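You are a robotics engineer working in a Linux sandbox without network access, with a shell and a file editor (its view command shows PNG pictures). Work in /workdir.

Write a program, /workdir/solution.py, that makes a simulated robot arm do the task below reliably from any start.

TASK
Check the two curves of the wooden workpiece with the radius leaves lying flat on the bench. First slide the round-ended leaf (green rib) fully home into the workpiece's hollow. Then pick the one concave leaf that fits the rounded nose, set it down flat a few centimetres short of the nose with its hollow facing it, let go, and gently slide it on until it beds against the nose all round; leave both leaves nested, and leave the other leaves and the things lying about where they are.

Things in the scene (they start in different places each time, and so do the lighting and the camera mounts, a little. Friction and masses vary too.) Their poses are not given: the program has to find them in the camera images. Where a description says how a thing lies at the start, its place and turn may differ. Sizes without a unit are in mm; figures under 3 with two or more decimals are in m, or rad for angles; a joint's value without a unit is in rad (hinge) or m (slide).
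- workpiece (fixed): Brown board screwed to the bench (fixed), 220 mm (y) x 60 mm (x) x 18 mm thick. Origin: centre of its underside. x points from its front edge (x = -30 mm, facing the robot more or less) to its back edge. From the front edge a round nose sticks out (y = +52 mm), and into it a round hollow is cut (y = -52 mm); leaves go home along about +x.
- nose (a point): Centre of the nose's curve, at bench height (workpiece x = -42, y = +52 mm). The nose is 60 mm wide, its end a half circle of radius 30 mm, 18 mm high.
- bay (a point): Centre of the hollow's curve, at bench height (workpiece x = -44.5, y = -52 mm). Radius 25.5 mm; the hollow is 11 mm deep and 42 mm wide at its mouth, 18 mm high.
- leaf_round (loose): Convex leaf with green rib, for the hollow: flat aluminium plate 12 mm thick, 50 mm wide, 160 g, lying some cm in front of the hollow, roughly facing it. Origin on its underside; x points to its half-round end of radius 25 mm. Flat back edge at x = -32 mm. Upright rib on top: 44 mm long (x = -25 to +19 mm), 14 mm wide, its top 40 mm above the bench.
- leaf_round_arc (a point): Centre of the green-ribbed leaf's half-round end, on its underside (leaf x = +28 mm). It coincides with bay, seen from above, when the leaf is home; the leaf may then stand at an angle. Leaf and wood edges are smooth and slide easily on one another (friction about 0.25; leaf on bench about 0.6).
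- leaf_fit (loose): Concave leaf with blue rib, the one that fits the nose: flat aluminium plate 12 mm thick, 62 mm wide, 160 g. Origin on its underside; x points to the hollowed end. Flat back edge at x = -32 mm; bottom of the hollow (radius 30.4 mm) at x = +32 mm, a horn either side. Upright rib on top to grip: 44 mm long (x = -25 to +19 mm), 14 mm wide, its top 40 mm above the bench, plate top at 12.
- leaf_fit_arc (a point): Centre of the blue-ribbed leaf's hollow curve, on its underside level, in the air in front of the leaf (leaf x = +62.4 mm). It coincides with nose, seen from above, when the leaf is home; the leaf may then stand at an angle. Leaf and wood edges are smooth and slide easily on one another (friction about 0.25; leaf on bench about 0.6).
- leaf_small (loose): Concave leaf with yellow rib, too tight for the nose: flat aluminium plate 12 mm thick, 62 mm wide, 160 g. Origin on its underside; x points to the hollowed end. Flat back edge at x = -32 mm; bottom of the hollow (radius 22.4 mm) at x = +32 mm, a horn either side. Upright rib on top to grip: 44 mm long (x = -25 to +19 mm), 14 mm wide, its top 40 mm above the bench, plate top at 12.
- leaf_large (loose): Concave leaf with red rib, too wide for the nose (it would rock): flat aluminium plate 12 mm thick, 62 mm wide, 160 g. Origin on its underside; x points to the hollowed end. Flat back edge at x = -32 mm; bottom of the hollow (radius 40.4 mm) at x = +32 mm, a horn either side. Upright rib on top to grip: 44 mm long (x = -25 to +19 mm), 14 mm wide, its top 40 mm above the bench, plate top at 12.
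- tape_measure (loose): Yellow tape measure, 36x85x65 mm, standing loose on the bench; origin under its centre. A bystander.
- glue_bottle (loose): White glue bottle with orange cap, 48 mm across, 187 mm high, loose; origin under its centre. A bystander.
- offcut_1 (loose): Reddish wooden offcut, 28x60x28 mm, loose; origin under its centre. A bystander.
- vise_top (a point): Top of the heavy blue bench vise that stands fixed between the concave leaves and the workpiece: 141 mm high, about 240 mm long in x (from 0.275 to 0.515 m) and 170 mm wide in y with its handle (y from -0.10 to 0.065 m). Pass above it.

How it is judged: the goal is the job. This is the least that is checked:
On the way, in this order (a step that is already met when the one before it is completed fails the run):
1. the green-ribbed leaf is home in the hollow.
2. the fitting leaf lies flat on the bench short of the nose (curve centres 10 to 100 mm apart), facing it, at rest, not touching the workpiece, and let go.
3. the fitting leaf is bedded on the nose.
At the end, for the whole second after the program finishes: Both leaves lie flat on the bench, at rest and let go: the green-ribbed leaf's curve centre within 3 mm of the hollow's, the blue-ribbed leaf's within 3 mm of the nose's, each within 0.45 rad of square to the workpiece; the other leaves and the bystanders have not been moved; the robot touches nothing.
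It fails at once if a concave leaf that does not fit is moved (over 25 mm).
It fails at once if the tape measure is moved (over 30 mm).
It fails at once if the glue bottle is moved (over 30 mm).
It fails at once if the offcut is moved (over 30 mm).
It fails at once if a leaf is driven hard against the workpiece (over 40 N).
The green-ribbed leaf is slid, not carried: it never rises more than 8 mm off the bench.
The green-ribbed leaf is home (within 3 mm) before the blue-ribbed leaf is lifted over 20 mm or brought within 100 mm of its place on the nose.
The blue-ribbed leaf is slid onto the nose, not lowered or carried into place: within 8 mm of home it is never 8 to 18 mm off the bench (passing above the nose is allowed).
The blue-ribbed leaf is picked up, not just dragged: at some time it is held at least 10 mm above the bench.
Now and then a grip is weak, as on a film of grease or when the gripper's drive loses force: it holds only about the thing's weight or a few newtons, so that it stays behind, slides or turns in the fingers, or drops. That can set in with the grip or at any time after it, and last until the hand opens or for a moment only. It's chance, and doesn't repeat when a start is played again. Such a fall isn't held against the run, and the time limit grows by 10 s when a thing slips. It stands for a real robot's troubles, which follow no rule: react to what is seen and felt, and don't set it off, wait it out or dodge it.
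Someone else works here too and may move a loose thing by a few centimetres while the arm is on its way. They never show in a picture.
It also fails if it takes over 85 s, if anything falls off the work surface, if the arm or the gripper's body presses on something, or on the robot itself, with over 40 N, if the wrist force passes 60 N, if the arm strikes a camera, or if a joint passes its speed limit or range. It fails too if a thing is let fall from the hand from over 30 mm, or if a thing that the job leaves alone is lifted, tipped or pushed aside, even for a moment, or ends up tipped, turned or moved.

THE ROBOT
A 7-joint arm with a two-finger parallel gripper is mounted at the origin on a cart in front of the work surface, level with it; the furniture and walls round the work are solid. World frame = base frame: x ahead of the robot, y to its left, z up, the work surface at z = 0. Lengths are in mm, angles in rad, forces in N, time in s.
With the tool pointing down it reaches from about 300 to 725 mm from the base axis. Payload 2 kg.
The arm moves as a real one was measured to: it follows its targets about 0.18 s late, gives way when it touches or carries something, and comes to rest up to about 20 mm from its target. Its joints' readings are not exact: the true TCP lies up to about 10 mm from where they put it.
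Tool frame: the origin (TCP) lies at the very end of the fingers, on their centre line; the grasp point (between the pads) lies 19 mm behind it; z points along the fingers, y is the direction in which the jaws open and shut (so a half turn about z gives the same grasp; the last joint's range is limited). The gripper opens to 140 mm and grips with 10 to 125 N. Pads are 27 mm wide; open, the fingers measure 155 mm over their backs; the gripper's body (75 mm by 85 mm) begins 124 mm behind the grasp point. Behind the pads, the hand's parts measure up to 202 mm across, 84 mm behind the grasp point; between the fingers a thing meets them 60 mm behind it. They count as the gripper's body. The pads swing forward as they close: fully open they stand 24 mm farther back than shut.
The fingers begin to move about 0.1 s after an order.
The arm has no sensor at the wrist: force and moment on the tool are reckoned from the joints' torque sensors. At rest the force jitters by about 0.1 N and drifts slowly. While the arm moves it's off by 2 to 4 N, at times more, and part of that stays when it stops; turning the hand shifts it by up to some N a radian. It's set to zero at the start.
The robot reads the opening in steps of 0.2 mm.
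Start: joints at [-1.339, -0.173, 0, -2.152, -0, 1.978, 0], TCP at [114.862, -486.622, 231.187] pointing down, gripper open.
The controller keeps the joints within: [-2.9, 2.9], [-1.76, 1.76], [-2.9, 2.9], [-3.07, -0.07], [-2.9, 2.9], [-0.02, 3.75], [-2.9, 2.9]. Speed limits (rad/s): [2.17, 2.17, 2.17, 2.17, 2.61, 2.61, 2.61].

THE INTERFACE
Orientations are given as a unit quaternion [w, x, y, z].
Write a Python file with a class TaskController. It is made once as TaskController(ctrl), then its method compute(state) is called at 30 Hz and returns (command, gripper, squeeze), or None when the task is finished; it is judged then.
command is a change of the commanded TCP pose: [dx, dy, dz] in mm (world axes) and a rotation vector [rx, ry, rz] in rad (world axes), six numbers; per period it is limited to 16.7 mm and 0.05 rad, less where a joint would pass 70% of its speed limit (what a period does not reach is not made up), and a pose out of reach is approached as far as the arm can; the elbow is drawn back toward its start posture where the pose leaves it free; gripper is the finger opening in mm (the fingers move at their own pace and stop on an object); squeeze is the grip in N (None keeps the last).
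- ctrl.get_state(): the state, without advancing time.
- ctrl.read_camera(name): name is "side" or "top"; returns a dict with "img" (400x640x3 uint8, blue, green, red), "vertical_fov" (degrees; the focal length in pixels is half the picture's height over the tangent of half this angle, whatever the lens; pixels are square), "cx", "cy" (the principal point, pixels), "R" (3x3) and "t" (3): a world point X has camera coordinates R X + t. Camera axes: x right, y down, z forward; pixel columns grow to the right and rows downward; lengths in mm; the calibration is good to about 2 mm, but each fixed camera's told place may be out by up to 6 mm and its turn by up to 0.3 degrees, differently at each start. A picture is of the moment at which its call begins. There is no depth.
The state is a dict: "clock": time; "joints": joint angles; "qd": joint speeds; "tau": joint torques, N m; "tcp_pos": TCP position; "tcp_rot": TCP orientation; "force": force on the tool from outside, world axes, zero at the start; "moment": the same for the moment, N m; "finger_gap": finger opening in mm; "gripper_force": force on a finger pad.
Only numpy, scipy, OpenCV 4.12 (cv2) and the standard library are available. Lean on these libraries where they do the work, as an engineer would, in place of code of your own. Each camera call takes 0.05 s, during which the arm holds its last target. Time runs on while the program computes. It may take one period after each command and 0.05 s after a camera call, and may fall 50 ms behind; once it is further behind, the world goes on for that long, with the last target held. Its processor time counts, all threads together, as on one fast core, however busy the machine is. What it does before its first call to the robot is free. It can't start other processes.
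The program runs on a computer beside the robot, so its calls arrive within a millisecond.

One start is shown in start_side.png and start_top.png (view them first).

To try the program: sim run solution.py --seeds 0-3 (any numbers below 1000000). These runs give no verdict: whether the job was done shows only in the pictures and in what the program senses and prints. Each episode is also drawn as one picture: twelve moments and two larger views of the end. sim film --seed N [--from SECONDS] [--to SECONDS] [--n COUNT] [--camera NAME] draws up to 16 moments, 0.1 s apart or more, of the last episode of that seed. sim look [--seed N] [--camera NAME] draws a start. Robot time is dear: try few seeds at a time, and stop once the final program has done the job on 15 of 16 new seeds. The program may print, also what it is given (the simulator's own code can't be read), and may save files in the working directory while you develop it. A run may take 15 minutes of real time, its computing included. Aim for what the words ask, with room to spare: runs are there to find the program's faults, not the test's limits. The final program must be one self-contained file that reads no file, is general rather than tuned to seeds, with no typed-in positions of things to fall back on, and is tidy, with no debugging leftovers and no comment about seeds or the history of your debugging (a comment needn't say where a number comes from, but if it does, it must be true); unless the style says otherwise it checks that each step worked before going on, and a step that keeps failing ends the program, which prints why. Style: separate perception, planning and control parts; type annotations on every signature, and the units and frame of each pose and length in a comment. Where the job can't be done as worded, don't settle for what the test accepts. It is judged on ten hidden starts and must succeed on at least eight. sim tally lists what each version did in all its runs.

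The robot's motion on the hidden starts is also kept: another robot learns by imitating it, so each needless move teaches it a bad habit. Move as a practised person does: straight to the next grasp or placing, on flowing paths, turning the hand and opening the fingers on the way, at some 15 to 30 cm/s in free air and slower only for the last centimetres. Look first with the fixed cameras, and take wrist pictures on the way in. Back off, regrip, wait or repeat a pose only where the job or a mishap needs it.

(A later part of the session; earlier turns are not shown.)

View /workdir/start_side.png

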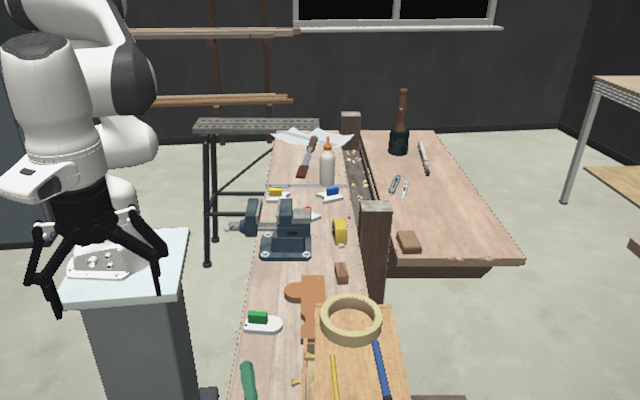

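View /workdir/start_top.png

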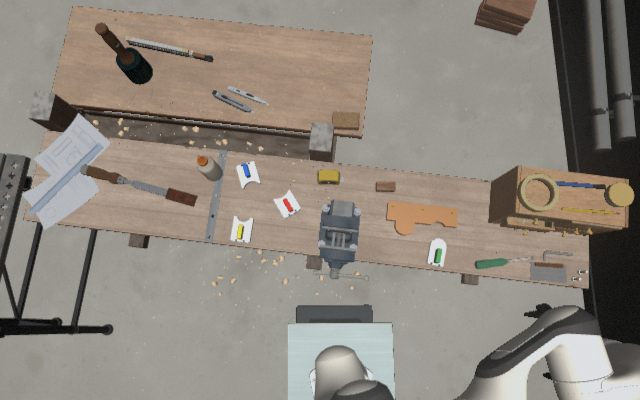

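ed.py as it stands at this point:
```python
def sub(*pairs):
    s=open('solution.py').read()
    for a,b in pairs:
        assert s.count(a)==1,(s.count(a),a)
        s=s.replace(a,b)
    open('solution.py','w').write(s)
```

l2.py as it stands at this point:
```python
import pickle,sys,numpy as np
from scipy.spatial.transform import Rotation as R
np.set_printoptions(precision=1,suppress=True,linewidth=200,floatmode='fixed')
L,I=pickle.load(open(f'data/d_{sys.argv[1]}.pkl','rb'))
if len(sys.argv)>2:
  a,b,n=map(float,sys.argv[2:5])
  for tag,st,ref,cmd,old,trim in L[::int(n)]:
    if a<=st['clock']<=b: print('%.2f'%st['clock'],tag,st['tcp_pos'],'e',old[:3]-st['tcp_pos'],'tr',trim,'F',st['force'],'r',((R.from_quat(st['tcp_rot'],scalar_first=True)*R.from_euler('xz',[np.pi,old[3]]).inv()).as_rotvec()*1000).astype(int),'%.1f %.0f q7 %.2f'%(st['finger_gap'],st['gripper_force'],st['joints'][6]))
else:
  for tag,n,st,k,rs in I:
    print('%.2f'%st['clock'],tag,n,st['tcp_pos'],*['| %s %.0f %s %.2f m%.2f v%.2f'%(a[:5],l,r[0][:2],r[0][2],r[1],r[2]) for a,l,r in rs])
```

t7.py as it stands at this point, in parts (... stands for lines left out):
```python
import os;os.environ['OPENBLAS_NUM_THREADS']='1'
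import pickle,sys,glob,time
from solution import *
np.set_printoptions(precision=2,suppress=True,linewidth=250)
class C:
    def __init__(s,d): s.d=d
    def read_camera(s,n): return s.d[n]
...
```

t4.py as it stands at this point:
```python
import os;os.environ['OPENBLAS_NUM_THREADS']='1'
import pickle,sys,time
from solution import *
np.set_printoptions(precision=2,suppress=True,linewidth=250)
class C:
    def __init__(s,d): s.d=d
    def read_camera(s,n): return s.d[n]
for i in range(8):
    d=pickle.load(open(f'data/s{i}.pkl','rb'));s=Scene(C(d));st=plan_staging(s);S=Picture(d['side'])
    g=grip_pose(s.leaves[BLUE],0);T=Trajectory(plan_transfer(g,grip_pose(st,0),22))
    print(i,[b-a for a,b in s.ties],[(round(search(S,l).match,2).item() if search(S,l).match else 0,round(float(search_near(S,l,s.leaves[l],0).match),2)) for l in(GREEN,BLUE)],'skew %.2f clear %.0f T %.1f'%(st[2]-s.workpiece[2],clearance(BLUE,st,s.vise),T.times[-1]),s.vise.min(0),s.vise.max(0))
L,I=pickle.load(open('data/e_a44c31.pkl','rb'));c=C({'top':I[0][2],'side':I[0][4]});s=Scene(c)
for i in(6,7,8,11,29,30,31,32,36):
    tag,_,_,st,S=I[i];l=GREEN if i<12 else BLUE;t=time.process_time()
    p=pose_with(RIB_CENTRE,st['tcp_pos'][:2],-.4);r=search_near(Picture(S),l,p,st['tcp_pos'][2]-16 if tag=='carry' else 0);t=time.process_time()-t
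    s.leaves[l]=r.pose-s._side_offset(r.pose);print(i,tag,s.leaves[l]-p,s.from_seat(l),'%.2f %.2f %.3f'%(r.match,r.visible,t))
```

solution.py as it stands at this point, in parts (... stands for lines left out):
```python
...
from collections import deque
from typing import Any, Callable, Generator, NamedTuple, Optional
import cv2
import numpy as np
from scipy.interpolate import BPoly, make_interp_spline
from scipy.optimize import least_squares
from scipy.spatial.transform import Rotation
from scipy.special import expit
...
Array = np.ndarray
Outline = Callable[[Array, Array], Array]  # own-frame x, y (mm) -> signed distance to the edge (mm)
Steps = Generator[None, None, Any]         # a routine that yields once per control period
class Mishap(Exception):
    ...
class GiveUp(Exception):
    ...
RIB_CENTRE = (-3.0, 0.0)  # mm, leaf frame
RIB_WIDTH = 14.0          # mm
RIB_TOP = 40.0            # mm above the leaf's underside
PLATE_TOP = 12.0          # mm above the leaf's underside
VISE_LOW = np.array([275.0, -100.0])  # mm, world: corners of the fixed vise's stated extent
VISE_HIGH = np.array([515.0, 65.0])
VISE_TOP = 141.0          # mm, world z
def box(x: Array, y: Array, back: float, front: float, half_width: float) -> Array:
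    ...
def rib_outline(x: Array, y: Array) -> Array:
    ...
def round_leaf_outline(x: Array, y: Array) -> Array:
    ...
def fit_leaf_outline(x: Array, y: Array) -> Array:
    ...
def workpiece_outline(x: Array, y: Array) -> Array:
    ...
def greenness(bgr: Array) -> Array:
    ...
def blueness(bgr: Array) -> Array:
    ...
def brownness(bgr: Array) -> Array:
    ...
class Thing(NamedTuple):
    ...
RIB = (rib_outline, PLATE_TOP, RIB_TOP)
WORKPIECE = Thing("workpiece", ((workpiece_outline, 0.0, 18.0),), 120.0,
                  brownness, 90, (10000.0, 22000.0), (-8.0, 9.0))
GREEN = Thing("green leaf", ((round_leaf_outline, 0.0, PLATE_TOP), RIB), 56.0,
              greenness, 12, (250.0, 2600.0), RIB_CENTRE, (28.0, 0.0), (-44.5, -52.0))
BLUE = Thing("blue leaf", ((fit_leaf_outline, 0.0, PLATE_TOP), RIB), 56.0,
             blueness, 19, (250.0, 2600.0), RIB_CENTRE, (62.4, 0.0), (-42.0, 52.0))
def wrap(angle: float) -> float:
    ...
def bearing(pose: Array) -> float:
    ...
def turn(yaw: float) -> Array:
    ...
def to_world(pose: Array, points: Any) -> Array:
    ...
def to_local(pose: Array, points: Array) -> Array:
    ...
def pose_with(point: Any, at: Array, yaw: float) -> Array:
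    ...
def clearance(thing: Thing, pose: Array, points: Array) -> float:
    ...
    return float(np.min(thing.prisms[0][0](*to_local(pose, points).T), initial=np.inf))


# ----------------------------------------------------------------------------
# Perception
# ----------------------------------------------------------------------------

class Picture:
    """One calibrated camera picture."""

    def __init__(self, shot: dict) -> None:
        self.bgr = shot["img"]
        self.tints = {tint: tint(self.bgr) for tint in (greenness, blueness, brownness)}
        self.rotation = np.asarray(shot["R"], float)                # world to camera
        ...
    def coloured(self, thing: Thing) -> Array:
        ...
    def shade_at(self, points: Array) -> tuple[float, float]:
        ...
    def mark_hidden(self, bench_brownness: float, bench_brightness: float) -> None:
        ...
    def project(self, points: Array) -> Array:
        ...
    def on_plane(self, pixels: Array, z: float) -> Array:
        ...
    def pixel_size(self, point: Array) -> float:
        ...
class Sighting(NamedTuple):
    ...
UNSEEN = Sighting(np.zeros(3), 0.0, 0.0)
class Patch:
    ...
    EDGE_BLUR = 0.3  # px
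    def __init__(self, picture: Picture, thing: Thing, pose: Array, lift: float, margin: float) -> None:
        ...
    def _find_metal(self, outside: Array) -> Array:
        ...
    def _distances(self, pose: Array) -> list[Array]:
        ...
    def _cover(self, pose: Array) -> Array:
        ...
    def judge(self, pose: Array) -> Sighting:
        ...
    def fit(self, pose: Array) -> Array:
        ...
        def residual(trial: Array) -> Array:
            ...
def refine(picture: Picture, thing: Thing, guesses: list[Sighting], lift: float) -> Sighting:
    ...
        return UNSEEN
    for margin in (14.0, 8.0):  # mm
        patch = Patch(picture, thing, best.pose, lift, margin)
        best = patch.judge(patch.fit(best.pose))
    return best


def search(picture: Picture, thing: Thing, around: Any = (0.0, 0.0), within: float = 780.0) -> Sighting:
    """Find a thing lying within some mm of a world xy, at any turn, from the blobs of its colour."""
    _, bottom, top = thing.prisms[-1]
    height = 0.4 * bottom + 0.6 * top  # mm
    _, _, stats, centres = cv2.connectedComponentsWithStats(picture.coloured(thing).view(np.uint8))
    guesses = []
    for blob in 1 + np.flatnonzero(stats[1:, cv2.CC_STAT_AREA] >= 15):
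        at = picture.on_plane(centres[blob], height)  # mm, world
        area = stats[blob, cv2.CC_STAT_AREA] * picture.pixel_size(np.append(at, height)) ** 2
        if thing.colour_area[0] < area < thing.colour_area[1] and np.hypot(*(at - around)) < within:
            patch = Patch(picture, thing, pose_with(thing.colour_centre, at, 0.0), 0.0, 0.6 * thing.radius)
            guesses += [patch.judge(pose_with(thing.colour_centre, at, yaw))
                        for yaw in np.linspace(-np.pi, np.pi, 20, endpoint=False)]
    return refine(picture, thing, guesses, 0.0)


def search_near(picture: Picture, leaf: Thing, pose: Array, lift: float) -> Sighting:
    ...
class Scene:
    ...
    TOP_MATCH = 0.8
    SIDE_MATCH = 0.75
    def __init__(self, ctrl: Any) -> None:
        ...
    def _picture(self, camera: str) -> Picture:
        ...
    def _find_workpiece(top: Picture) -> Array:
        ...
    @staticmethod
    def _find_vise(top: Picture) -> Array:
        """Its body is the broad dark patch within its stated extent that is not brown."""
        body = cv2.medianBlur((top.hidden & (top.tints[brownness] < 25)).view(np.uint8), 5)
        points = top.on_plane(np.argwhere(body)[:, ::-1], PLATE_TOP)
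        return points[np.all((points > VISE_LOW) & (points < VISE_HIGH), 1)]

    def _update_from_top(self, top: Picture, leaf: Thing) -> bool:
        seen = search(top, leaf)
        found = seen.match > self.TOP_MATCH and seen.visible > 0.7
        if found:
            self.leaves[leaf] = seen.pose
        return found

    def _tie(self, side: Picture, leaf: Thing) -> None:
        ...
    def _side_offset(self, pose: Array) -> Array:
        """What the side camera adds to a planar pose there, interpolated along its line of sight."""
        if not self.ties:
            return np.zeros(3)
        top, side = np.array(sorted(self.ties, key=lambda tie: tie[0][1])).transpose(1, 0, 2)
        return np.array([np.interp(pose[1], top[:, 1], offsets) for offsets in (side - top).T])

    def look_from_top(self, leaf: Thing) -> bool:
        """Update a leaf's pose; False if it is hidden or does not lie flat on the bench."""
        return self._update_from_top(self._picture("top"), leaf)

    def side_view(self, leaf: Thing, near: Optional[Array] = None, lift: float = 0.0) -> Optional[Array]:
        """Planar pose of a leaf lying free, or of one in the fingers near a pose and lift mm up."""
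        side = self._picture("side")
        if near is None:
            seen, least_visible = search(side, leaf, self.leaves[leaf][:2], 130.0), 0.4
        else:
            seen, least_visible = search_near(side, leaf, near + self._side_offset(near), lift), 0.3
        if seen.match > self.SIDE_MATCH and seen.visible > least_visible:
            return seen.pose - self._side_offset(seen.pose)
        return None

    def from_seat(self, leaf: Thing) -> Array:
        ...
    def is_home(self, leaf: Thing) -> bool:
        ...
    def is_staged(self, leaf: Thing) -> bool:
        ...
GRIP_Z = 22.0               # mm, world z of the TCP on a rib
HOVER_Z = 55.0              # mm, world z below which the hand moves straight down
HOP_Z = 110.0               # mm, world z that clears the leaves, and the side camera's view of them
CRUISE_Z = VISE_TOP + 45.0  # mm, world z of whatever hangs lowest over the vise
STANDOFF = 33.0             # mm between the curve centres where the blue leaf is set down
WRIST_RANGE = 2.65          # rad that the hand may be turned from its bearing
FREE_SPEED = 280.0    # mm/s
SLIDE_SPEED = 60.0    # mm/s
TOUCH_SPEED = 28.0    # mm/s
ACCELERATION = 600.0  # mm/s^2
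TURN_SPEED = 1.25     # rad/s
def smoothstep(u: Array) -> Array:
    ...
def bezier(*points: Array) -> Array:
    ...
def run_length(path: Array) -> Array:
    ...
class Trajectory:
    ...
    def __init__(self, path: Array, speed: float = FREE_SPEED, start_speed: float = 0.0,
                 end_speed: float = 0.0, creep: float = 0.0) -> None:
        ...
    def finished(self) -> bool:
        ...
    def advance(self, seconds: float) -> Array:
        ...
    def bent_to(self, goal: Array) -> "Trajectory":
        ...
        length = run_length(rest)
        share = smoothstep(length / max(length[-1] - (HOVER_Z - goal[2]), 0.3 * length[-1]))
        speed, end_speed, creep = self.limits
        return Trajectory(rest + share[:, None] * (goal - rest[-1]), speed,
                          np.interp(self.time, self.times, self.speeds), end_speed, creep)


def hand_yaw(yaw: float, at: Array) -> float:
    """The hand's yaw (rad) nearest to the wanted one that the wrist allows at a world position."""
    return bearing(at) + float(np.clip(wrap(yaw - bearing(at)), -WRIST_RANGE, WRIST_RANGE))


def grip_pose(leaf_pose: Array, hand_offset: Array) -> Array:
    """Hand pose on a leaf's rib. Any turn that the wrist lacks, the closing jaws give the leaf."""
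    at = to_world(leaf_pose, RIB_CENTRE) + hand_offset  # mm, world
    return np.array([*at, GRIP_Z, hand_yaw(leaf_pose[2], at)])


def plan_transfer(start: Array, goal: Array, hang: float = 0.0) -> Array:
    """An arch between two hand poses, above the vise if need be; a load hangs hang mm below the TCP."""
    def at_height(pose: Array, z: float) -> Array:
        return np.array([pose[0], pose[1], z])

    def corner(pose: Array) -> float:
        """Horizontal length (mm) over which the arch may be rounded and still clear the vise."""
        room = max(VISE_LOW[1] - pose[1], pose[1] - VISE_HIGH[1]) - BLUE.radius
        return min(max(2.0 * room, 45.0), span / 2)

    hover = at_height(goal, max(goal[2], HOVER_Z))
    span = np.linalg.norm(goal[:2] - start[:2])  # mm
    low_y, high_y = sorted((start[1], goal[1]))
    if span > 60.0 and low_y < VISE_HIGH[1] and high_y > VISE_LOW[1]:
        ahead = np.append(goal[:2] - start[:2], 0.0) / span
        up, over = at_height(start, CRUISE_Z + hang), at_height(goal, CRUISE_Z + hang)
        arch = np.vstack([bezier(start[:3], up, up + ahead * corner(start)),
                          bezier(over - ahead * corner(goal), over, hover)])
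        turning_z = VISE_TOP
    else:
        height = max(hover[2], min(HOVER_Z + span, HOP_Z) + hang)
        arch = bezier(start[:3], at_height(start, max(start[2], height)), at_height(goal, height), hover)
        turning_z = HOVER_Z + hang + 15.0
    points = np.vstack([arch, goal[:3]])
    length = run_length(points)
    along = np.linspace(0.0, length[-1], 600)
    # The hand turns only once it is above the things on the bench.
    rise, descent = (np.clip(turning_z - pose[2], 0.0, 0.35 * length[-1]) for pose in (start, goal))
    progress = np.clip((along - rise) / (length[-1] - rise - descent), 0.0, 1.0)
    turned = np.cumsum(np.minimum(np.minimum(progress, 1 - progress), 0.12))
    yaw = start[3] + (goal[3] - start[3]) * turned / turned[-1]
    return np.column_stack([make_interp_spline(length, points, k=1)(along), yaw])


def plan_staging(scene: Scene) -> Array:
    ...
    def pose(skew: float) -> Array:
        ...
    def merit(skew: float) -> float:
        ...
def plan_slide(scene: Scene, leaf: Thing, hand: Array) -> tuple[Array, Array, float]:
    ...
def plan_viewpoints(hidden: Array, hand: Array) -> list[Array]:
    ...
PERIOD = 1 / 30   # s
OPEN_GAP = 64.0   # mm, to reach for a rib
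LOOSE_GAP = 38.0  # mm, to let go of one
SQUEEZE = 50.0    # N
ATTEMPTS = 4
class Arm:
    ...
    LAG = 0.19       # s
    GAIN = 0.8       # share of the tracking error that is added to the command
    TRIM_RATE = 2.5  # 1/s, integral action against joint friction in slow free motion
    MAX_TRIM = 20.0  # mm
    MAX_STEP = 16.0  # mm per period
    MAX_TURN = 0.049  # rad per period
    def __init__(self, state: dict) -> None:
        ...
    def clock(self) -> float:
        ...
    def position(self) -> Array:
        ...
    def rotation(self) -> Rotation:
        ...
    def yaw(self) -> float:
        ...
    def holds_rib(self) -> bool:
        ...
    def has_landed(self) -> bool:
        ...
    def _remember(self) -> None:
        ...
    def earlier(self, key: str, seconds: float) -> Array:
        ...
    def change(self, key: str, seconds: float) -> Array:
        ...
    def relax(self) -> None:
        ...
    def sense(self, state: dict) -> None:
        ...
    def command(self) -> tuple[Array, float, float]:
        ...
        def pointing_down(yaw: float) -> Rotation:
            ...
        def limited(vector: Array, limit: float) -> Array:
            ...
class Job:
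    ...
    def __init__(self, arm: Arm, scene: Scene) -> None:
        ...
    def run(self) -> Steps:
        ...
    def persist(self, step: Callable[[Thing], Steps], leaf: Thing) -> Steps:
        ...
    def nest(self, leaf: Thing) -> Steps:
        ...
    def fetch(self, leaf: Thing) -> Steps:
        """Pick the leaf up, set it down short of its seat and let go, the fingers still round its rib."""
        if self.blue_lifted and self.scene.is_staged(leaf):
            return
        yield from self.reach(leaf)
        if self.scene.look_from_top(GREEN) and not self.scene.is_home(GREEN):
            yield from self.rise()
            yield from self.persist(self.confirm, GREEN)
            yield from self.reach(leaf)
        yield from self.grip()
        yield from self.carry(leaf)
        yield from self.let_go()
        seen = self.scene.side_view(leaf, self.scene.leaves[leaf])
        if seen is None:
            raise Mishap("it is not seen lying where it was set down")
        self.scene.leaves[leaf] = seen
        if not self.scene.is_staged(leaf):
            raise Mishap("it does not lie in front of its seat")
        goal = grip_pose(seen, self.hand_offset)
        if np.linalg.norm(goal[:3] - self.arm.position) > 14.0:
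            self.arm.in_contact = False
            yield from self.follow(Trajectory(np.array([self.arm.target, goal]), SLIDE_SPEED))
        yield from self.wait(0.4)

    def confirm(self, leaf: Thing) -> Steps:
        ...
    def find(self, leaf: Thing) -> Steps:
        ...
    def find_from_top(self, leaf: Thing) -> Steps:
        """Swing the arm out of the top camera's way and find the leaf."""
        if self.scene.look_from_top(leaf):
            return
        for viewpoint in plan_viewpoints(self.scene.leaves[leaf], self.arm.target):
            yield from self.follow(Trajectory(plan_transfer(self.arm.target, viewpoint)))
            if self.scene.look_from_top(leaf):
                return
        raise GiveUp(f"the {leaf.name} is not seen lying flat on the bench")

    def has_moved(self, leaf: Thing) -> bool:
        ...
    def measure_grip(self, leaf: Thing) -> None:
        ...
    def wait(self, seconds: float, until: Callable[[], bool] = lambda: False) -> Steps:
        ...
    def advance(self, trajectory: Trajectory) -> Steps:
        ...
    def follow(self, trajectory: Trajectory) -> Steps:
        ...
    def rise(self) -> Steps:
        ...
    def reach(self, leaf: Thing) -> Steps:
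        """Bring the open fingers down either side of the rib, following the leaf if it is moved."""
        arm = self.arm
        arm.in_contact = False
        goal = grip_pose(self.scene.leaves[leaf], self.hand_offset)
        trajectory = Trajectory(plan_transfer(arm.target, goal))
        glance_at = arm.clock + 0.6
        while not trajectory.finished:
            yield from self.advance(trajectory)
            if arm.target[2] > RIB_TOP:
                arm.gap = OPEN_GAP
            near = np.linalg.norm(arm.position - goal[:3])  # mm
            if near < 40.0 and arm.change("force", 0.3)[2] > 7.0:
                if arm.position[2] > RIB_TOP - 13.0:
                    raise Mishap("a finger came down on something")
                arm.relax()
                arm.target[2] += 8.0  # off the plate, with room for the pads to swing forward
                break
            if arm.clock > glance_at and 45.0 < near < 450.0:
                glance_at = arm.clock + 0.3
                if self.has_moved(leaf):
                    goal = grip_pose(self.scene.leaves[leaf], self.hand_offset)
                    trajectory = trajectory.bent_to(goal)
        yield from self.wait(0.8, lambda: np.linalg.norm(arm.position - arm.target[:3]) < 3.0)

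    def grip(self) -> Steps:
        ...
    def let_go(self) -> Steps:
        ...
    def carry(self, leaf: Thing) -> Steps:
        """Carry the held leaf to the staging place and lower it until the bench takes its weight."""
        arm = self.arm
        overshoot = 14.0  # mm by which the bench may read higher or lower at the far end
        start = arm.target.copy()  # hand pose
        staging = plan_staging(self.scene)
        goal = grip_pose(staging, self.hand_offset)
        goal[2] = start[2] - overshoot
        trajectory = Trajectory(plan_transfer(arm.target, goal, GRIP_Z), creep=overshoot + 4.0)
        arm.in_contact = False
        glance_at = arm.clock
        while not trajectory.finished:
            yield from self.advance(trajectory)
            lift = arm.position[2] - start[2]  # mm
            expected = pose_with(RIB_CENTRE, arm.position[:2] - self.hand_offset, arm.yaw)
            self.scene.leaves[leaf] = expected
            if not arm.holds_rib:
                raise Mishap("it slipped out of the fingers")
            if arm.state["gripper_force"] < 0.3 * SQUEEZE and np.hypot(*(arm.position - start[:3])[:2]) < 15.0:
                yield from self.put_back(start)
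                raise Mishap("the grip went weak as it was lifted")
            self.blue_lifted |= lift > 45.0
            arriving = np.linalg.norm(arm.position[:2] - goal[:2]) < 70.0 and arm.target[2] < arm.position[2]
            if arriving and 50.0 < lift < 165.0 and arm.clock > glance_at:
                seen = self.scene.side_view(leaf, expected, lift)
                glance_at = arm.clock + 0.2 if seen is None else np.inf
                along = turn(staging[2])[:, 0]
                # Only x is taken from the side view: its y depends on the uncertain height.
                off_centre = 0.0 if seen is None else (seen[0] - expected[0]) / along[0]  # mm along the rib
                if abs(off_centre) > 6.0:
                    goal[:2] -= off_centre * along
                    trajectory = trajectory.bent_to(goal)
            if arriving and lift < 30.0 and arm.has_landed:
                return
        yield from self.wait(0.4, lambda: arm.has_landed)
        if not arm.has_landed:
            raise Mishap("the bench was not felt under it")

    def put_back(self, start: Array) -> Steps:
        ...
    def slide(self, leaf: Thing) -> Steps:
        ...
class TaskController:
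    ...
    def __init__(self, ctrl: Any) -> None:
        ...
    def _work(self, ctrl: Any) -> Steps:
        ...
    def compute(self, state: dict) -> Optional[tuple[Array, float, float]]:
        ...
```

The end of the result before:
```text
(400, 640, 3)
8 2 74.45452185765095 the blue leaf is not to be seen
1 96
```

```bash
cd /workdir; python3 - <<'E'
from ed import sub
sub(('''        seen = search(top, leaf)
        found = seen.match > self.TOP_MATCH and seen.visible > 0.7
        if found:
            self.leaves[leaf] = seen.pose
        return found
''','''        for least_tint in (leaf.least_tint, leaf.least_tint // 3):  # a hazy lens fades the rib
            seen = search(top, leaf._replace(least_tint=least_tint))
            if seen.match > self.TOP_MATCH and seen.visible > 0.7:
                self.leaves[leaf] = seen.pose
                return True
        return False
'''))
E
python3 t7.py; for i in $(seq 20 49); do sim look --seed $i --camera top; done | tail -1
cat > t8.py <<'E'
import os;os.environ['OPENBLAS_NUM_THREADS']='1'
import pickle,glob,time
from solution import *
np.set_printoptions(precision=2,suppress=True,linewidth=250)
d=pickle.load(open('data/s1.pkl','rb'))
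for i in range(1,31):
    class C:
        def read_camera(s,n): return {**d[n],'img':cv2.imread(f'pics/look_{i+30*(n=="top")}.png')}
    try:
        s=Scene(C());P=s._picture('top');st=plan_staging(s);print(i+19,s.workpiece,s.from_seat(GREEN),s.leaves[BLUE],np.array([search(P,t).match for t in(WORKPIECE,GREEN,BLUE)]),len(s.vise),'%.2f %.0f'%(st[2]-s.workpiece[2],clearance(BLUE,st,s.vise)))
    except GiveUp as e: print(i+19,e)
# false positives of the top search while the arm covers the leaf
L,I=pickle.load(open('data/e_a44c31.pkl','rb'))
class C:
    k=0
    def read_camera(s,n): return I[s.k][2 if n=='top' else 4]
c=C();s=Scene(c)
for c.k in range(len(I)):
    for l in(GREEN,BLUE):
        t=time.process_time();ok=s.look_from_top(l);print(s.leaves[l][:2].round() if ok else '-','%.0fms'%(1e3*(time.process_time()-t)),end=' ')
E
python3 t8.py
```

```text
0 96
picture: /workdir/pics/look_60.png
20 [ 484.04 -233.54   -0.27] [-46.08  -0.57   0.2 ] [529.81 385.22  -2.06] [0.   0.93 0.99] 1885 0.00 62
21 [ 497.44 -202.8    -0.45] [-40.7    5.18  -0.16] [558.77 359.75  -1.02] [0.   0.97 0.91] 1781 0.18 26
22 [ 512.43 -267.3    -0.27] [-44.56  13.86   0.14] [392.41 138.15  -0.1 ] [0.   0.98 0.99] 1844 0.00 77
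23 [ 535.42 -189.23   -0.36] [-39.83   4.45  -0.12] [464.32 261.51   2.61] [0.   0.98 0.97] 1507 0.20 27
24 [ 475.17 -331.16   -0.29] [-44.27  -3.61  -0.17] [471.87 184.41   2.62] [0.   0.98 0.98] 1813 0.00 132
25 [ 546.54 -297.84   -0.26] [-54.58   0.49   0.12] [587.14 227.87   0.1 ] [0.   0.97 0.95] 1711 0.00 101
26 [ 503.39 -216.24   -0.27] [-36.65  -1.57  -0.13] [446.39 200.37  -3.02] [0.   0.98 0.98] 1820 0.00 45
27 [ 525.48 -243.27   -0.33] [-33.33   3.92  -0.12] [570.77 365.66   2.79] [0.   0.96 0.97] 1778 0.00 56
28 [ 512.23 -197.16   -0.38] [-54.91   2.73   0.19] [445.4  264.35   2.43] [0.   0.98 0.97] 1957 0.22 32
29 [ 463.35 -272.31   -0.4 ] [-51.37  -7.83  -0.05] [534.27 135.24  -0.01] [0.   0.98 0.98] 1849 0.00 64
30 [ 516.12 -295.37   -0.28] [-36.5    3.15  -0.15] [605.68 198.48   0.15] [0.   0.98 0.97] 1866 0.00 101
31 [ 492.3  -231.38   -0.23] [-39.42  -8.79  -0.12] [425.8  330.37   2.55] [0.   0.97 0.96] 1886 0.00 53
32 [ 528.85 -271.38   -0.29] [-39.43  10.85   0.08] [575.28 199.22   0.08] [0.   0.98 0.98] 1881 0.00 75
33 [ 445.38 -206.42   -0.48] [-40.87  -0.62   0.02] [589.61 179.09  -3.04] [0.   0.98 0.97] 1833 0.22 27
34 [ 513.22 -252.01   -0.21] [-45.89   9.58   0.16] [566.54 268.57   0.58] [0.   0.98 0.97] 1813 0.00 76
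35 [ 522.84 -285.89   -0.11] [-54.17  -2.4    0.17] [473.77 142.61  -0.31] [0.   0.97 0.96] 1812 0.00 125
36 [ 481.51 -304.77   -0.37] [-39.32   5.73   0.17] [472.42 264.99  -0.22] [0.   0.98 0.95] 1684 0.00 88
37 [ 520.65 -282.65   -0.21] [-47.97  -3.83  -0.16] [573.37 201.35  -0.22] [0.   0.98 0.96] 1867 0.00 94
38 [ 457.54 -342.79   -0.34] [-34.58  -7.57   0.01] [535.73 328.64  -3.13] [0.   0.98 0.94] 1813 0.00 153
39 [ 481.71 -246.31   -0.43] [-42.17   2.95  -0.1 ] [505.9 313.1  -3.3] [0.   0.98 0.97] 1795 0.00 37
40 [ 432.35 -278.08   -0.58] [-40.1    5.21  -0.06] [623.61 234.26   2.74] [0.   0.99 0.96] 1932 0.00 54
41 [ 486.48 -251.52   -0.18] [-35.38  -0.17   0.05] [493.92 216.62   0.97] [0.   0.98 0.96] 1864 0.00 83
42 [ 487.1  -282.58   -0.29] [-52.47  11.81   0.13] [582.77 182.3   -0.28] [0.   0.98 0.95] 1528 0.00 107
43 [ 513.36 -314.75   -0.16] [-41.84  -5.6   -0.09] [524.5  173.59  -0.01] [0.   0.97 0.98] 1840 0.00 144
44 [ 498.5  -310.66   -0.16] [-52.14   4.72  -0.06] [601.23 200.75  -0.38] [0.   0.98 0.96] 1852 0.00 138
45 [ 486.67 -322.3    -0.16] [-43.51   6.29   0.05] [456.97 240.44   0.14] [0.   0.98 0.96] 1881 0.00 160
46 [ 524.28 -341.18   -0.24] [-34.77  -3.39   0.12] [564.79 308.29  -0.21] [0.   0.91 0.97] 1863 0.00 140
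47 [ 478.03 -317.43   -0.49] [-35.11   1.     0.14] [427.78 207.21   2.98] [0.   0.98 0.97] 1970 0.00 84
48 [ 519.67 -282.59   -0.17] [-39.24   8.64   0.03] [571.45 204.49  -0.08] [0.   0.96 0.94] 1785 0.00 99
49 [ 529.14 -203.32   -0.29] [-40.91  -0.68   0.22] [497.39 300.51  -0.12] [0.   0.98 0.96] 1866 0.22 29
[ 390. -260.] 44ms [556. 305.] 35ms [ 390. -260.] 53ms [556. 305.] 36ms [ 390. -260.] 34ms [556. 305.] 34ms - 5ms [556. 305.] 37ms - 35ms [556. 305.] 42ms - 31ms [556. 305.] 33ms - 34ms [556. 305.] 43ms - 32ms [556. 305.] 34ms - 31ms [556. 305.] 36ms - 32ms [556. 305.] 35ms - 32ms [556. 305.] 35ms - 37ms [556. 305.] 42ms - 31ms [556. 305.] 37ms - 34ms [556. 305.] 41ms [ 422. -284.] 50ms [556. 305.] 40ms [ 422. -284.] 49ms [556. 305.] 37ms [ 422. -284.] 48ms - 116ms [ 422. -284.] 50ms - 122ms [ 422. -284.] 44ms - 94ms [ 422. -284.] 48ms - 119ms [ 422. -284.] 54ms - 125ms [ 422. -284.] 47ms - 111ms [ 422. -284.] 54ms - 123ms [ 422. -284.] 53ms - 147ms [ 422. -284.] 52ms - 104ms [ 422. -284.] 55ms - 171ms [ 422. -284.] 54ms - 124ms [ 422. -284.] 54ms - 54ms - 35ms - 96ms - 34ms - 104ms - 35ms - 105ms - 87ms - 135ms - 35ms - 133ms - 34ms - 126ms - 36ms - 125ms - 37ms - 134ms - 34ms - 109ms
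```

```bash
cd /workdir; python3 - <<'E'
from ed import sub
s=open('solution.py').read()
def between(a,b): return s[s.index(a):s.index(b)]
sub((between('    def _update_from_top','    def _tie'),'''    def _update_from_top(self, top: Picture, leaf: Thing, around: Any = (0.0, 0.0), within: float = REACH) -> bool:
        for least_tint in (leaf.least_tint, leaf.least_tint // 3):  # a hazy lens fades the rib
            seen = search(top, leaf._replace(least_tint=least_tint), around, within)
            if seen.match > self.TOP_MATCH and seen.visible > 0.7:
                self.leaves[leaf] = seen.pose
                return True
        return False

'''),
(between('    def look_from_top','    def side_view'),'''    def look_from_top(self, leaf: Thing, within: float = NEARBY) -> bool:
        """Update a leaf's pose, within some mm of the last; False if it is hidden or does not lie flat."""
        return self._update_from_top(self._picture("top"), leaf, self.leaves[leaf][:2], within)

'''),
('within: float = 780.0','within: float = REACH'),
('[:2], 130.0), 0.4','[:2], NEARBY), 0.4'),
('class Picture:','''REACH = 780.0   # mm, radius of a search of the whole work area
NEARBY = 130.0  # mm, radius of a search round a leaf's last known place


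class Picture:'''),
('''        if self.scene.look_from_top(leaf):
            return
        for''','''        if self.scene.look_from_top(leaf, REACH):
            return
        for'''),
('''            if self.scene.look_from_top(leaf):
                return''','''            if self.scene.look_from_top(leaf, REACH):
                return'''),
(between('def hand_yaw','def plan_transfer'),'''def grip_pose(leaf_pose: Array, hand_offset: Array, hand: Array) -> Array:
    """Hand pose on a leaf's rib, coming from another. Any turn that the wrist lacks, the jaws give the leaf."""
    at = to_world(leaf_pose, RIB_CENTRE) + hand_offset  # mm, world
    lean = 0.04 * (hand[3] - bearing(hand))  # rad: settles a tie for the way the wrist is already turned
    wrist = np.clip(wrap(leaf_pose[2] - bearing(at) - lean) + lean, -WRIST_RANGE, WRIST_RANGE)
    return np.array([*at, GRIP_Z, bearing(at) + wrist])


'''),
('grip_pose(seen, self.hand_offset)','grip_pose(seen, self.hand_offset, self.arm.target)'),
('grip_pose(staging, self.hand_offset)','grip_pose(staging, self.hand_offset, start)'),
)
s=open('solution.py').read().replace('grip_pose(self.scene.leaves[leaf], self.hand_offset)','grip_pose(self.scene.leaves[leaf], self.hand_offset, arm.target)');open('solution.py','w').write(s)
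E
sed -i "s/;print(h)/;print(h,'q7max',round(max(abs(l[1]['joints'][6]) for l in s.log),2))/" devtail.py
cat solution.py devtail.py > dev.py; sim run dev.py --seeds 8,10,21,22,27,33 | grep -v drawn; sim tally | tail -3
```

```text
seed 8: ran (21.03 s, 0.17 s of it while the program computed)
  peaks (forces smoothed over 0.04 s; joint_speed as a share of its limit): {'wrist_N': 11.16, 'joint_speed': 0.33}; upsets: ['leaf_fit was moved 16 mm at 7.6 s']
  printed:
    7.6 s: the blue leaf has been moved
    blue leaf seen 1.4 mm from home
    green leaf seen 1.6 mm from home
    END 17.5 side [ 0.48 -1.54 -0.1 ] [ 0.79 -1.16 -0.01] ho [0.22 1.23] ties 2
    TOP [ 0.64 -0.14 -0.07] [ 0.6   0.07 -0.01]
    5fb989 q7max 1.07
seed 10: ran (21.52 s, 0.1 s of it while the program computed)
  peaks (forces smoothed over 0.04 s; joint_speed as a share of its limit): {'wrist_N': 12.19, 'joint_speed': 0.32}
  printed:
    blue leaf seen 0.7 mm from home
    green leaf seen 1.2 mm from home
    END 19.0 side [1.21 0.07 0.07] [ 0.67  0.24 -0.01] ho [-2.09 -4.9 ] ties 2
    TOP [1.2  0.06 0.07] [ 0.73 -0.66 -0.03]
    8447f5 q7max 0.8
seed 21: ran (21.67 s, 0.11 s of it while the program computed)
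  peaks (forces smoothed over 0.04 s; joint_speed as a share of its limit): {'wrist_N': 12.17, 'joint_speed': 0.36}
  printed:
    blue leaf seen 0.6 mm from home
    green leaf seen 0.6 mm from home
    END 18.2 side [-0.03 -0.62 -0.12] [-0.33 -0.45  0.06] ho [-1.84 -8.96] ties 2
    TOP [ 0.71 -0.45 -0.11] [ 0.53 -0.07  0.08]
    151c5b q7max 1.63
seed 22: ran (20.47 s, 0.12 s of it while the program computed)
  peaks (forces smoothed over 0.04 s; joint_speed as a share of its limit): {'wrist_N': 12.33, 'joint_speed': 0.36}
  printed:
    blue leaf seen 0.6 mm from home
    green leaf seen 0.8 mm from home
    END 19.0 side [ 0.76 -0.11  0.07] [ 0.25  0.5  -0.  ] ho [0.07 0.3 ] ties 1
    TOP [ 0.75 -0.08  0.07] [ 0.91 -0.1  -0.  ]
    914ad1 q7max 0.49
seed 27: ran (22.62 s, 0.17 s of it while the program computed)
  peaks (forces smoothed over 0.04 s; joint_speed as a share of its limit): {'wrist_N': 11.16, 'joint_speed': 0.43}; upsets: ['leaf_fit was moved 32 mm at 7.8 s']
  printed:
    8.1 s: the blue leaf has been moved
    blue leaf seen 0.9 mm from home
    green leaf seen 0.6 mm from home
    END 19.1 side [ 0.51 -0.25 -0.1 ] [ 0.24 -0.84 -0.02] ho [-1.07 -3.09] ties 2
    TOP [ 0.95  0.12 -0.1 ] [ 0.5   0.37 -0.01]
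    43c17a q7max 2.17
seed 33: ran (23.52 s, 0.12 s of it while the program computed)
  peaks (forces smoothed over 0.04 s; joint_speed as a share of its limit): {'wrist_N': 12.2, 'joint_speed': 0.47}; upsets: ['leaf_fit was moved 18 mm at 8.5 s']
  printed:
    8.6 s: the blue leaf has been moved
    blue leaf seen 0.9 mm from home
    green leaf seen 1.1 mm from home
    END 20.1 side [ 0.95 -0.6  -0.01] [0.67 0.6  0.09] ho [-0.3  -1.92] ties 2
    TOP [ 1.06 -0.52  0.  ] [ 0.5  -0.91  0.07]
    b4633c q7max 2.62
6 run
version 4, dev.py: 6 runs, on seeds 4,8-12; peak wrist force 12 N, highest fall 0 mm, largest shift of a thing to be left alone 0 mm
version 5, dev.py: 6 runs, on seeds 8,10,21-22,27,33; peak wrist force 12 N, highest fall 0 mm, largest shift of a thing to be left alone 0 mm
The program as it stands hasn't run.
```

```bash
cd /workdir; mk(){ cat solution.py devtail.py > inj.py; cat >> inj.py <<E
_reach=Job.reach;_hm=Job.has_moved;N=[0]
def reach(s,leaf):
    if leaf is BLUE:
        N[0]+=1
        if N[0]==1: p=s.scene.leaves[leaf];s.scene.leaves[leaf]=np.append(to_world(p,($1)),p[2])
    yield from _reach(s,leaf)
Job.reach=reach
Job.has_moved=lambda s,l: False if N[0]==1 else _hm(s,l)
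E
sim run inj.py --seeds $2 | grep -v '^1 run'; }; mk 0,36 4; mk 30,0 29; mk -30,0 35; sim tally | tail -4
```

```text
seed 4: ran (25.54 s, 0.11 s of it while the program computed)
  peaks (forces smoothed over 0.04 s; joint_speed as a share of its limit): {'wrist_N': 22.42, 'joint_speed': 0.31}
  printed:
    8.2 s, blue leaf, attempt 1: a finger came down on something
    blue leaf seen 0.8 mm from home
    green leaf seen 1.4 mm from home
    END 22.1 side [ 1.39 -0.11 -0.12] [ 0.27  0.76 -0.02] ho [-1.81 -3.98] ties 1
    TOP [ 1.31  0.36 -0.11] [ 1.33 -0.05 -0.03]
    3a0406 q7max 0.58
seed 4 drawn, picture: /workdir/pics/film_25_4.png
seed 29: ran (21.68 s, 0.17 s of it while the program computed)
  peaks (forces smoothed over 0.04 s; joint_speed as a share of its limit): {'wrist_N': 11.52, 'joint_speed': 0.28}
  printed:
    blue leaf seen 1.6 mm from home
    green leaf seen 1.3 mm from home
    END 18.2 side [ 1.29  0.09 -0.04] [ 1.15 -1.13 -0.02] ho [-1.37 -3.57] ties 2
    TOP [ 1.3   0.28 -0.05] [ 1.38 -0.25 -0.01]
    965be4 q7max 0.29
seed 29 drawn, picture: /workdir/pics/film_26_29.png
seed 35: ran (26.81 s, 0.06 s of it while the program computed)
  peaks (forces smoothed over 0.04 s; joint_speed as a share of its limit): {'wrist_N': 11.74, 'joint_speed': 0.33}; upsets: ['leaf_fit was moved 22 mm at 6.9 s']
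  printed:
    9.4 s, blue leaf, attempt 1: the fingers closed to 0 mm, not on the rib
    blue leaf seen 0.9 mm from home
    green leaf seen 0.9 mm from home
    END 23.5 side [0.26 0.85 0.1 ] [ 0.25 -0.84  0.  ] ho [-0.35 -2.99] ties 1
    TOP [0.02 0.18 0.08] [ 0.63  0.1  -0.01]
    50e4ce q7max 0.73
seed 35 drawn, picture: /workdir/pics/film_27_35.png
version 6, inj.py: 1 runs, on seeds 4; peak wrist force 22 N, highest fall 0 mm, largest shift of a thing to be left alone 0 mm
version 7, inj.py: 1 runs, on seeds 29; peak wrist force 12 N, highest fall 0 mm, largest shift of a thing to be left alone 0 mm
version 8, inj.py: 1 runs, on seeds 35; peak wrist force 12 N, highest fall 0 mm, largest shift of a thing to be left alone 0 mm
The program as it stands hasn't run.
```

```bash
cd /workdir; python3 l2.py 3a0406 7.9 9.2 2;python3 l2.py 965be4 | tail -13; python3 l2.py 965be4 11 18.3 4; sim film --seed 29 --from 11.5 --to 18 --n 12 --camera side
```

```text
7.96 fetch/reach/reach [502.6 204.4  56.5] e [ 0.4 -1.5 -0.3] tr [ 0.2 -0.7 -0.4] F [ 7.2  1.8 -1.0] r [6 8 6] 64.0 0 q7 0.57
8.03 fetch/reach/reach [502.2 202.9  45.5] e [ 0.8 -0.0  2.5] tr [ 0.4 -0.8 -0.2] F [ 7.4  0.9 -1.1] r [ 6 10  6] 64.0 0 q7 0.57
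8.09 fetch/reach/reach [502.7 201.6  39.9] e [0.3 1.3 1.4] tr [ 0.5 -0.6 -0.0] F [8.2 0.6 3.6] r [ 5 10  4] 64.0 1 q7 0.57
8.16 fetch/reach/reach [504.6 202.0  40.3] e [-1.7  0.9 -4.4] tr [ 0.2 -0.4 -0.3] F [ 7.6  0.7 -0.3] r [5 3 4] 64.0 0 q7 0.58
8.22 let_go/wait [504.8 202.1  39.8] e [0.0 0.0 0.0] tr [ 0.1 -0.4 -0.5] F [ 5.4 -0.3  9.9] r [3 2 4] 64.0 5 q7 0.58
8.29 let_go/wait [504.8 202.1  39.6] e [0.0 0.1 0.3] tr [ 0.1 -0.4 -0.5] F [ 3.7 -0.1 16.3] r [0 1 4] 64.0 9 q7 0.58
8.36 let_go [505.0 202.1  39.9] e [-0.2  0.1 -0.0] tr [ 0.1 -0.4 -0.5] F [6.2 1.4 3.8] r [-1  0  4] 64.0 2 q7 0.58
8.43 let_go [505.0 201.9  39.8] e [-0.2  0.2  0.0] tr [ 0.1 -0.4 -0.5] F [6.2 2.3 4.0] r [-2  0  4] 64.0 2 q7 0.58
8.49 let_go [505.1 201.7  39.9] e [-0.3  0.5 -0.0] tr [ 0.1 -0.4 -0.5] F [6.6 2.4 2.6] r [-3  0  5] 64.0 2 q7 0.58
8.56 let_go [505.3 201.3  39.8] e [-0.5  0.9  2.3] tr [ 0.1 -0.4 -0.5] F [7.0 2.1 2.1] r [-4 -1  4] 64.0 2 q7 0.58
8.62 let_go [505.4 200.8  39.8] e [-0.6  1.3  3.5] tr [ 0.1 -0.4 -0.5] F [7.2 1.7 1.4] r [-4 -1  3] 64.0 1 q7 0.58
8.69 let_go [505.6 200.6  39.9] e [-0.8  1.5  4.6] tr [ 0.1 -0.4 -0.5] F [ 7.5  1.0 -0.3] r [-4 -1  1] 64.0 0 q7 0.58
8.76 rise [505.8 200.2  40.0] e [-1.0  2.0  5.7] tr [ 0.1 -0.2 -0.3] F [ 7.2  0.5 -1.3] r [-4 -1 -1] 64.0 0 q7 0.58
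8.82 rise [506.0 199.8  40.3] e [-1.2  2.3  6.6] tr [-0.1  0.0  0.1] F [ 7.1 -0.0 -1.3] r [-4 -1 -3] 64.0 0 q7 0.58
8.89 rise [506.5 199.8  41.1] e [-1.7  2.4  7.0] tr [-0.3  0.3  0.5] F [ 7.3  0.0 -1.1] r [-3 -3 -5] 64.0 0 q7 0.58
8.96 rise [507.1 200.3  42.7] e [-2.3  1.8  7.1] tr [-0.5  0.5  0.9] F [ 7.3 -0.5 -1.1] r [-3 -5 -6] 64.0 0 q7 0.58
9.03 rise [507.2 200.9  45.4] e [-2.4  1.2  6.9] tr [-0.8  0.7  1.2] F [ 7.1 -0.3 -1.8] r [-2 -6 -7] 64.0 0 q7 0.58
9.09 rise [506.7 201.3  50.0] e [-1.9  0.8  8.1] tr [-1.0  0.7  1.6] F [ 7.1 -1.0 -1.6] r [-3 -5 -8] 64.0 0 q7 0.58
9.16 rise [506.2 201.5  56.8] e [-1.4  0.6  9.6] tr [-1.1  0.8  2.1] F [ 7.0  0.4 -0.7] r [-4 -3 -8] 64.0 0 q7 0.58
1.88 nest/reach/reach side [ 355.2 -292.0   86.3] | green 0 [ 377.8 -280.0] -0.41 m0.97 v1.00
3.00 nest/grip/wait side [ 373.7 -280.0   22.1] | green 0 [ 380.0 -275.1] -0.40 m0.98 v0.77
5.02 nest/slide side [ 426.4 -296.1   22.6] | green 0 [ 432.1 -290.4] -0.42 m0.97 v0.64
8.90 fetch/reach/reach/wait top [593.6 142.7  24.5] | green 0 [ 431.3 -291.1] -0.40 m0.98 v0.96
12.12 fetch/carry side [ 409.3 -160.0  181.3] | blue  162 [ 392.9 -139.2] -0.37 m0.95 v0.66
13.87 fetch/let_go/wait side [ 424.2 -186.0   17.2] | blue  0 [ 407.4 -172.5] -0.38 m0.95 v0.64
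15.28 nest/grip/wait side [ 400.5 -177.6   22.9] | blue  0 [ 407.0 -173.6] -0.39 m0.96 v0.78
16.80 nest/slide side [ 432.4 -186.8   23.1] | blue  0 [ 438.5 -182.3] -0.38 m0.96 v0.68
18.22 rise side [ 431.7 -185.3  103.0] | blue  0 [ 438.8 -182.3] -0.38 m0.94 v0.90
18.27 rise side [ 431.6 -185.4  103.4] | green 0 [ 432.5 -290.6] -0.41 m0.96 v0.88
18.32 rise top [ 432.0 -185.8  104.3] | blue  0 [ 576.6 -747.1] -1.64 m0.57 v0.09 | blue  0 [ 576.6 -747.1] -1.64 m0.57 v0.09
20.28 find_from_top/follow top [466.1  41.9 185.4] | blue  0 [ 437.0 -183.4] -0.37 m0.98 v0.95
20.33 find_from_top/follow top [466.3  43.8 184.6] | green 0 [ 431.3 -291.1] -0.40 m0.98 v0.96
11.02 fetch/carry [539.1  37.7 202.4] e [-7.8 -0.8  5.6] tr [-0.3  0.1  0.7] F [-6.6  1.5 -2.3] r [-14  20  -1] 11.7 51 q7 0.18
11.15 fetch/carry [519.0   2.0 205.6] e [-7.3  3.1  2.4] tr [-0.2  0.1  0.6] F [-6.2  0.7  0.3] r [-11  14  -4] 11.7 51 q7 0.15
11.28 fetch/carry [496.7 -28.3 208.2] e [-4.7  1.6 -0.2] tr [-0.2  0.1  0.5] F [-5.3  1.2 -1.9] r [-6 13 -6] 11.7 51 q7 0.13
11.42 fetch/carry [476.1 -54.9 206.8] e [-3.7 -3.6  1.2] tr [-0.2  0.1  0.4] F [-6.0  3.4 -1.3] r [ 2 13 -6] 11.7 51 q7 0.11
11.55 fetch/carry [457.4 -85.7 204.5] e [-4.6 -4.6  3.5] tr [-0.1  0.1  0.4] F [-6.2  2.0 -1.9] r [ 6 14 -6] 11.7 51 q7 0.08
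11.68 fetch/carry [ 439.1 -118.5  204.4] e [-4.2 -0.6  3.6] tr [-0.1  0.1  0.3] F [-6.4  1.5 -1.2] r [ 5 13 -8] 11.7 51 q7 0.05
11.82 fetch/carry [ 424.5 -140.3  205.4] e [-2.1  1.1  2.4] tr [-1.1  0.3  0.8] F [-6.7  2.4 -2.0] r [  7   9 -12] 11.7 51 q7 0.03
11.95 fetch/carry [ 415.3 -150.4  202.1] e [-0.8 -1.8 -0.8] tr [-1.1  0.3  0.8] F [-5.9  3.0 -0.5] r [  8   7 -12] 11.7 51 q7 0.02
12.08 fetch/carry [ 410.6 -157.9  187.2] e [-2.8 -5.1 -5.2] tr [-0.9  0.3  0.6] F [-5.0  4.4  0.0] r [ 5  0 -7] 11.7 51 q7 0.02
12.27 fetch/carry [ 401.8 -169.0  145.8] e [  0.1  -3.5 -10.0] tr [-0.8  0.2  0.5] F [-4.6  2.5 -2.3] r [  4  -3 -10] 11.7 51 q7 0.00
12.40 fetch/carry [ 400.5 -174.5  115.1] e [ 4.3 -1.5 -1.5] tr [-0.6  0.2  0.5] F [-7.6  2.3 -1.1] r [  1   1 -11] 11.7 51 q7 -0.01
12.53 fetch/carry [ 409.0 -180.0   86.7] e [ 7.2 -1.9 -2.2] tr [-0.5  0.2  0.4] F [-6.0  4.0 -0.4] r [-8  0 -6] 11.7 51 q7 -0.01
12.67 fetch/carry [ 415.7 -182.3   61.4] e [ 7.4 -2.6 -0.5] tr [ 0.7 -0.2  0.3] F [-6.0  2.3 -0.7] r [-4  4 -6] 11.7 51 q7 -0.03
12.80 fetch/carry [ 419.6 -184.3   42.1] e [ 3.9 -0.8  2.6] tr [ 2.1 -0.7  0.5] F [-4.2  1.9 -0.9] r [-3  8 -6] 11.7 51 q7 -0.04
12.93 fetch/carry [ 420.8 -185.3   30.8] e [2.7 0.2 3.3] tr [ 3.2 -0.7  1.1] F [-4.6  2.3 -0.5] r [-5 10 -6] 11.7 51 q7 -0.04
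13.07 fetch/carry [ 421.8 -185.0   26.7] e [ 1.7 -0.1  0.6] tr [ 3.9 -0.7  1.4] F [-5.2  2.2 -0.2] r [-4  9 -6] 11.7 51 q7 -0.04
13.20 fetch/carry [ 423.1 -185.2   24.6] e [ 0.5  0.1 -2.0] tr [ 4.2 -0.7  1.2] F [-5.0  2.0 -0.0] r [-4  6 -6] 11.7 51 q7 -0.04
13.33 fetch/carry [ 423.4 -185.6   20.6] e [ 0.1  0.5 -1.8] tr [ 4.2 -0.6  0.8] F [-4.1  1.6 -0.2] r [-5  6 -6] 11.7 51 q7 -0.05
13.47 fetch/carry [ 424.1 -185.9   17.2] e [-0.6  0.8 -2.2] tr [ 4.2 -0.4  0.6] F [-4.7  2.0  2.6] r [-5  5 -6] 11.7 51 q7 -0.05
13.60 fetch/let_go/wait [ 424.2 -185.9   17.2] e [ 0.0  0.0 -0.0] tr [ 4.2 -0.4  0.6] F [-5.9  2.7  7.0] r [-5  5 -6] 11.7 52 q7 -0.05
13.73 fetch/let_go/wait [ 424.2 -186.0   17.2] e [-0.1  0.1 -0.0] tr [ 4.2 -0.4  0.6] F [-5.6  2.6  5.1] r [-5  5 -7] 11.7 51 q7 -0.05
13.87 fetch/follow [ 424.2 -186.0   17.2] e [-0.0  0.1  1.5] tr [ 4.2 -0.4  0.7] F [-4.2  1.6 -0.1] r [-4  5 -7] 37.6 0 q7 -0.05
14.05 fetch/follow [ 424.2 -185.9   17.2] e [-0.7  0.2  1.6] tr [ 4.1 -0.4  0.9] F [-4.4  1.7 -0.4] r [-4  5 -6] 37.9 0 q7 -0.05
14.18 fetch/follow [ 423.8 -186.1   17.0] e [-4.9  1.8  2.4] tr [ 3.2 -0.0  1.2] F [-4.0  1.4  0.1] r [-4  5 -5] 37.9 0 q7 -0.05
14.32 fetch/follow [ 418.7 -184.9   15.8] e [-7.3  3.0  4.6] tr [1.8 0.5 1.6] F [-4.1  0.5 -0.7] r [-1  9 -3] 37.9 0 q7 -0.05
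14.45 fetch/follow [ 408.8 -181.3   16.3] e [-4.1  1.5  5.1] tr [0.6 1.0 2.2] F [-5.2  0.5 -0.4] r [ 3 13 -3] 37.9 0 q7 -0.05
14.58 fetch/wait [ 402.1 -178.0   19.7] e [-1.0 -0.7  2.1] tr [0.0 1.0 2.7] F [-5.4  0.9 -0.3] r [ 4  9 -2] 37.9 0 q7 -0.05
14.72 fetch/wait [ 400.7 -176.9   22.5] e [-0.5 -1.5 -0.5] tr [-0.2  0.6  2.8] F [-6.0  1.6  0.8] r [ 4  4 -2] 37.9 0 q7 -0.05
14.85 fetch/wait [ 400.6 -177.1   22.6] e [-0.4 -1.3 -0.6] tr [-0.4  0.1  2.6] F [-5.9  1.3  0.2] r [ 4  4 -2] 37.9 0 q7 -0.05
14.98 nest/grip/wait [ 400.4 -177.6   22.7] e [-0.2 -0.8 -0.7] tr [-0.4 -0.0  2.6] F [-5.9  1.4  0.3] r [ 4  4 -3] 37.9 0 q7 -0.05
15.12 nest/grip/wait [ 400.3 -177.7   22.6] e [-0.1 -0.7 -0.6] tr [-0.4 -0.0  2.6] F [-5.0  4.0  1.9] r [ 4  4 -4] 15.7 2 q7 -0.05
15.25 nest/grip/wait [ 400.5 -177.7   23.0] e [-0.4 -0.7 -1.0] tr [-0.4 -0.0  2.6] F [-5.9  1.0  1.6] r [ 3  3 -3] 11.5 51 q7 -0.05
15.43 nest/slide/follow [ 400.5 -177.6   22.9] e [ 0.0 -0.0  0.0] tr [-0.4 -0.0  2.6] F [-6.0  0.8  1.1] r [ 3  3 -3] 11.5 51 q7 -0.05
15.57 nest/slide/follow [ 401.0 -176.6   23.0] e [ 3.1 -1.2 -1.5] tr [-0.4 -0.0  2.6] F [-6.6  0.3  0.3] r [ 3  3 -1] 11.5 51 q7 -0.05
15.70 nest/slide/follow [ 403.7 -175.4   23.1] e [ 8.2 -3.5 -1.6] tr [-0.4 -0.0  2.6] F [-7.0  0.4 -0.4] r [2 2 4] 11.5 50 q7 -0.05
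15.83 nest/slide [ 411.7 -177.2   23.1] e [ 6.8 -3.2 -1.7] tr [-0.4 -0.0  2.6] F [-7.1  0.3 -0.6] r [0 0 8] 11.5 50 q7 -0.05
15.97 nest/slide [ 420.0 -181.0   23.1] e [ 2.2 -0.6 -1.7] tr [-0.4 -0.0  2.6] F [-6.7  0.5  2.5] r [-3 -4  9] 11.5 51 q7 -0.05
16.10 nest/slide [ 423.7 -183.3   23.2] e [ 1.4  0.6 -1.8] tr [-0.4 -0.0  2.6] F [-7.4  0.2  2.4] r [-4 -6  8] 11.5 51 q7 -0.05
16.23 nest/slide [ 425.0 -183.7   23.2] e [ 3.5 -0.3 -1.8] tr [-0.4 -0.0  2.6] F [-7.8  0.8  1.3] r [-5 -6  8] 11.5 51 q7 -0.05
16.37 nest/slide [ 427.9 -184.7   23.3] e [ 4.0 -0.9 -1.8] tr [-0.4 -0.0  2.6] F [-7.4  1.2  1.3] r [-5 -6  9] 11.5 51 q7 -0.05
16.50 nest/slide [ 432.2 -186.6   23.3] e [ 3.2 -0.4 -1.8] tr [-0.4 -0.0  2.6] F [-9.4  4.5  4.4] r [-6 -6  9] 11.5 51 q7 -0.05
16.63 nest/slide [ 432.2 -186.7   23.1] e [ 6.6 -1.8 -1.6] tr [-0.4 -0.0  2.6] F [-8.9  3.8  4.0] r [-2  2  9] 11.5 51 q7 -0.05
16.77 nest/slide [ 432.4 -186.8   23.1] e [ 9.9 -3.2 -1.6] tr [-0.4 -0.0  2.6] F [-11.2   4.2   5.4] r [0 7 9] 11.5 51 q7 -0.05
16.95 nest/let_go/wait [ 432.3 -186.8   23.2] e [ 0.1 -0.0 -0.0] tr [-0.4 -0.0  2.6] F [-10.4   4.7   5.0] r [ 0 11  9] 11.5 51 q7 -0.05
17.08 nest/let_go/wait [ 432.1 -186.9   23.1] e [ 0.3  0.0 -0.0] tr [-0.4 -0.0  2.6] F [-4.9  2.4  0.4] r [ 0 10  9] 17.4 0 q7 -0.05
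17.22 rise [ 432.9 -188.3   23.4] e [-0.5  1.5  1.3] tr [-0.5  0.2  2.7] F [-4.8  1.7  0.8] r [0 7 6] 37.9 0 q7 -0.05
17.35 rise [ 432.7 -188.7   23.4] e [-0.4  1.9  1.5] tr [-0.6  0.8  2.9] F [-4.9  1.6  0.9] r [0 7 6] 37.9 0 q7 -0.05
17.48 rise [ 434.5 -188.3   25.7] e [-2.1  1.5  5.3] tr [-1.0  1.3  3.5] F [-4.8  1.3 -0.2] r [-2  2  8] 37.9 0 q7 -0.05
17.62 rise [ 434.6 -187.2   36.6] e [-2.2  0.3 11.1] tr [-0.8  1.1  3.0] F [-5.0  2.2 -2.0] r [-1  0  9] 37.9 0 q7 -0.05
17.75 rise [ 433.0 -186.4   60.6] e [-0.7 -0.4 10.5] tr [-0.9  1.0  3.5] F [-5.9  3.1 -0.7] r [1 3 8] 37.9 0 q7 -0.05
17.88 rise [ 435.0 -187.4   87.4] e [-2.6  0.5  0.3] tr [-1.4  1.1  4.0] F [-5.4  1.6  1.0] r [ 0 -6  6] 37.9 0 q7 -0.05
18.02 rise [ 434.5 -186.7  101.5] e [-2.1 -0.1 -3.0] tr [-2.3  1.2  3.5] F [-5.3  2.9  0.8] r [ -1 -11   7] 37.9 0 q7 -0.05
18.15 rise [ 432.3 -185.4  103.0] e [ 0.0 -1.4  2.5] tr [-2.5  0.9  3.6] F [-6.1  1.9 -1.0] r [ 0 -7  8] 37.9 0 q7 -0.05
picture: /workdir/pics/part_0_29.png
```

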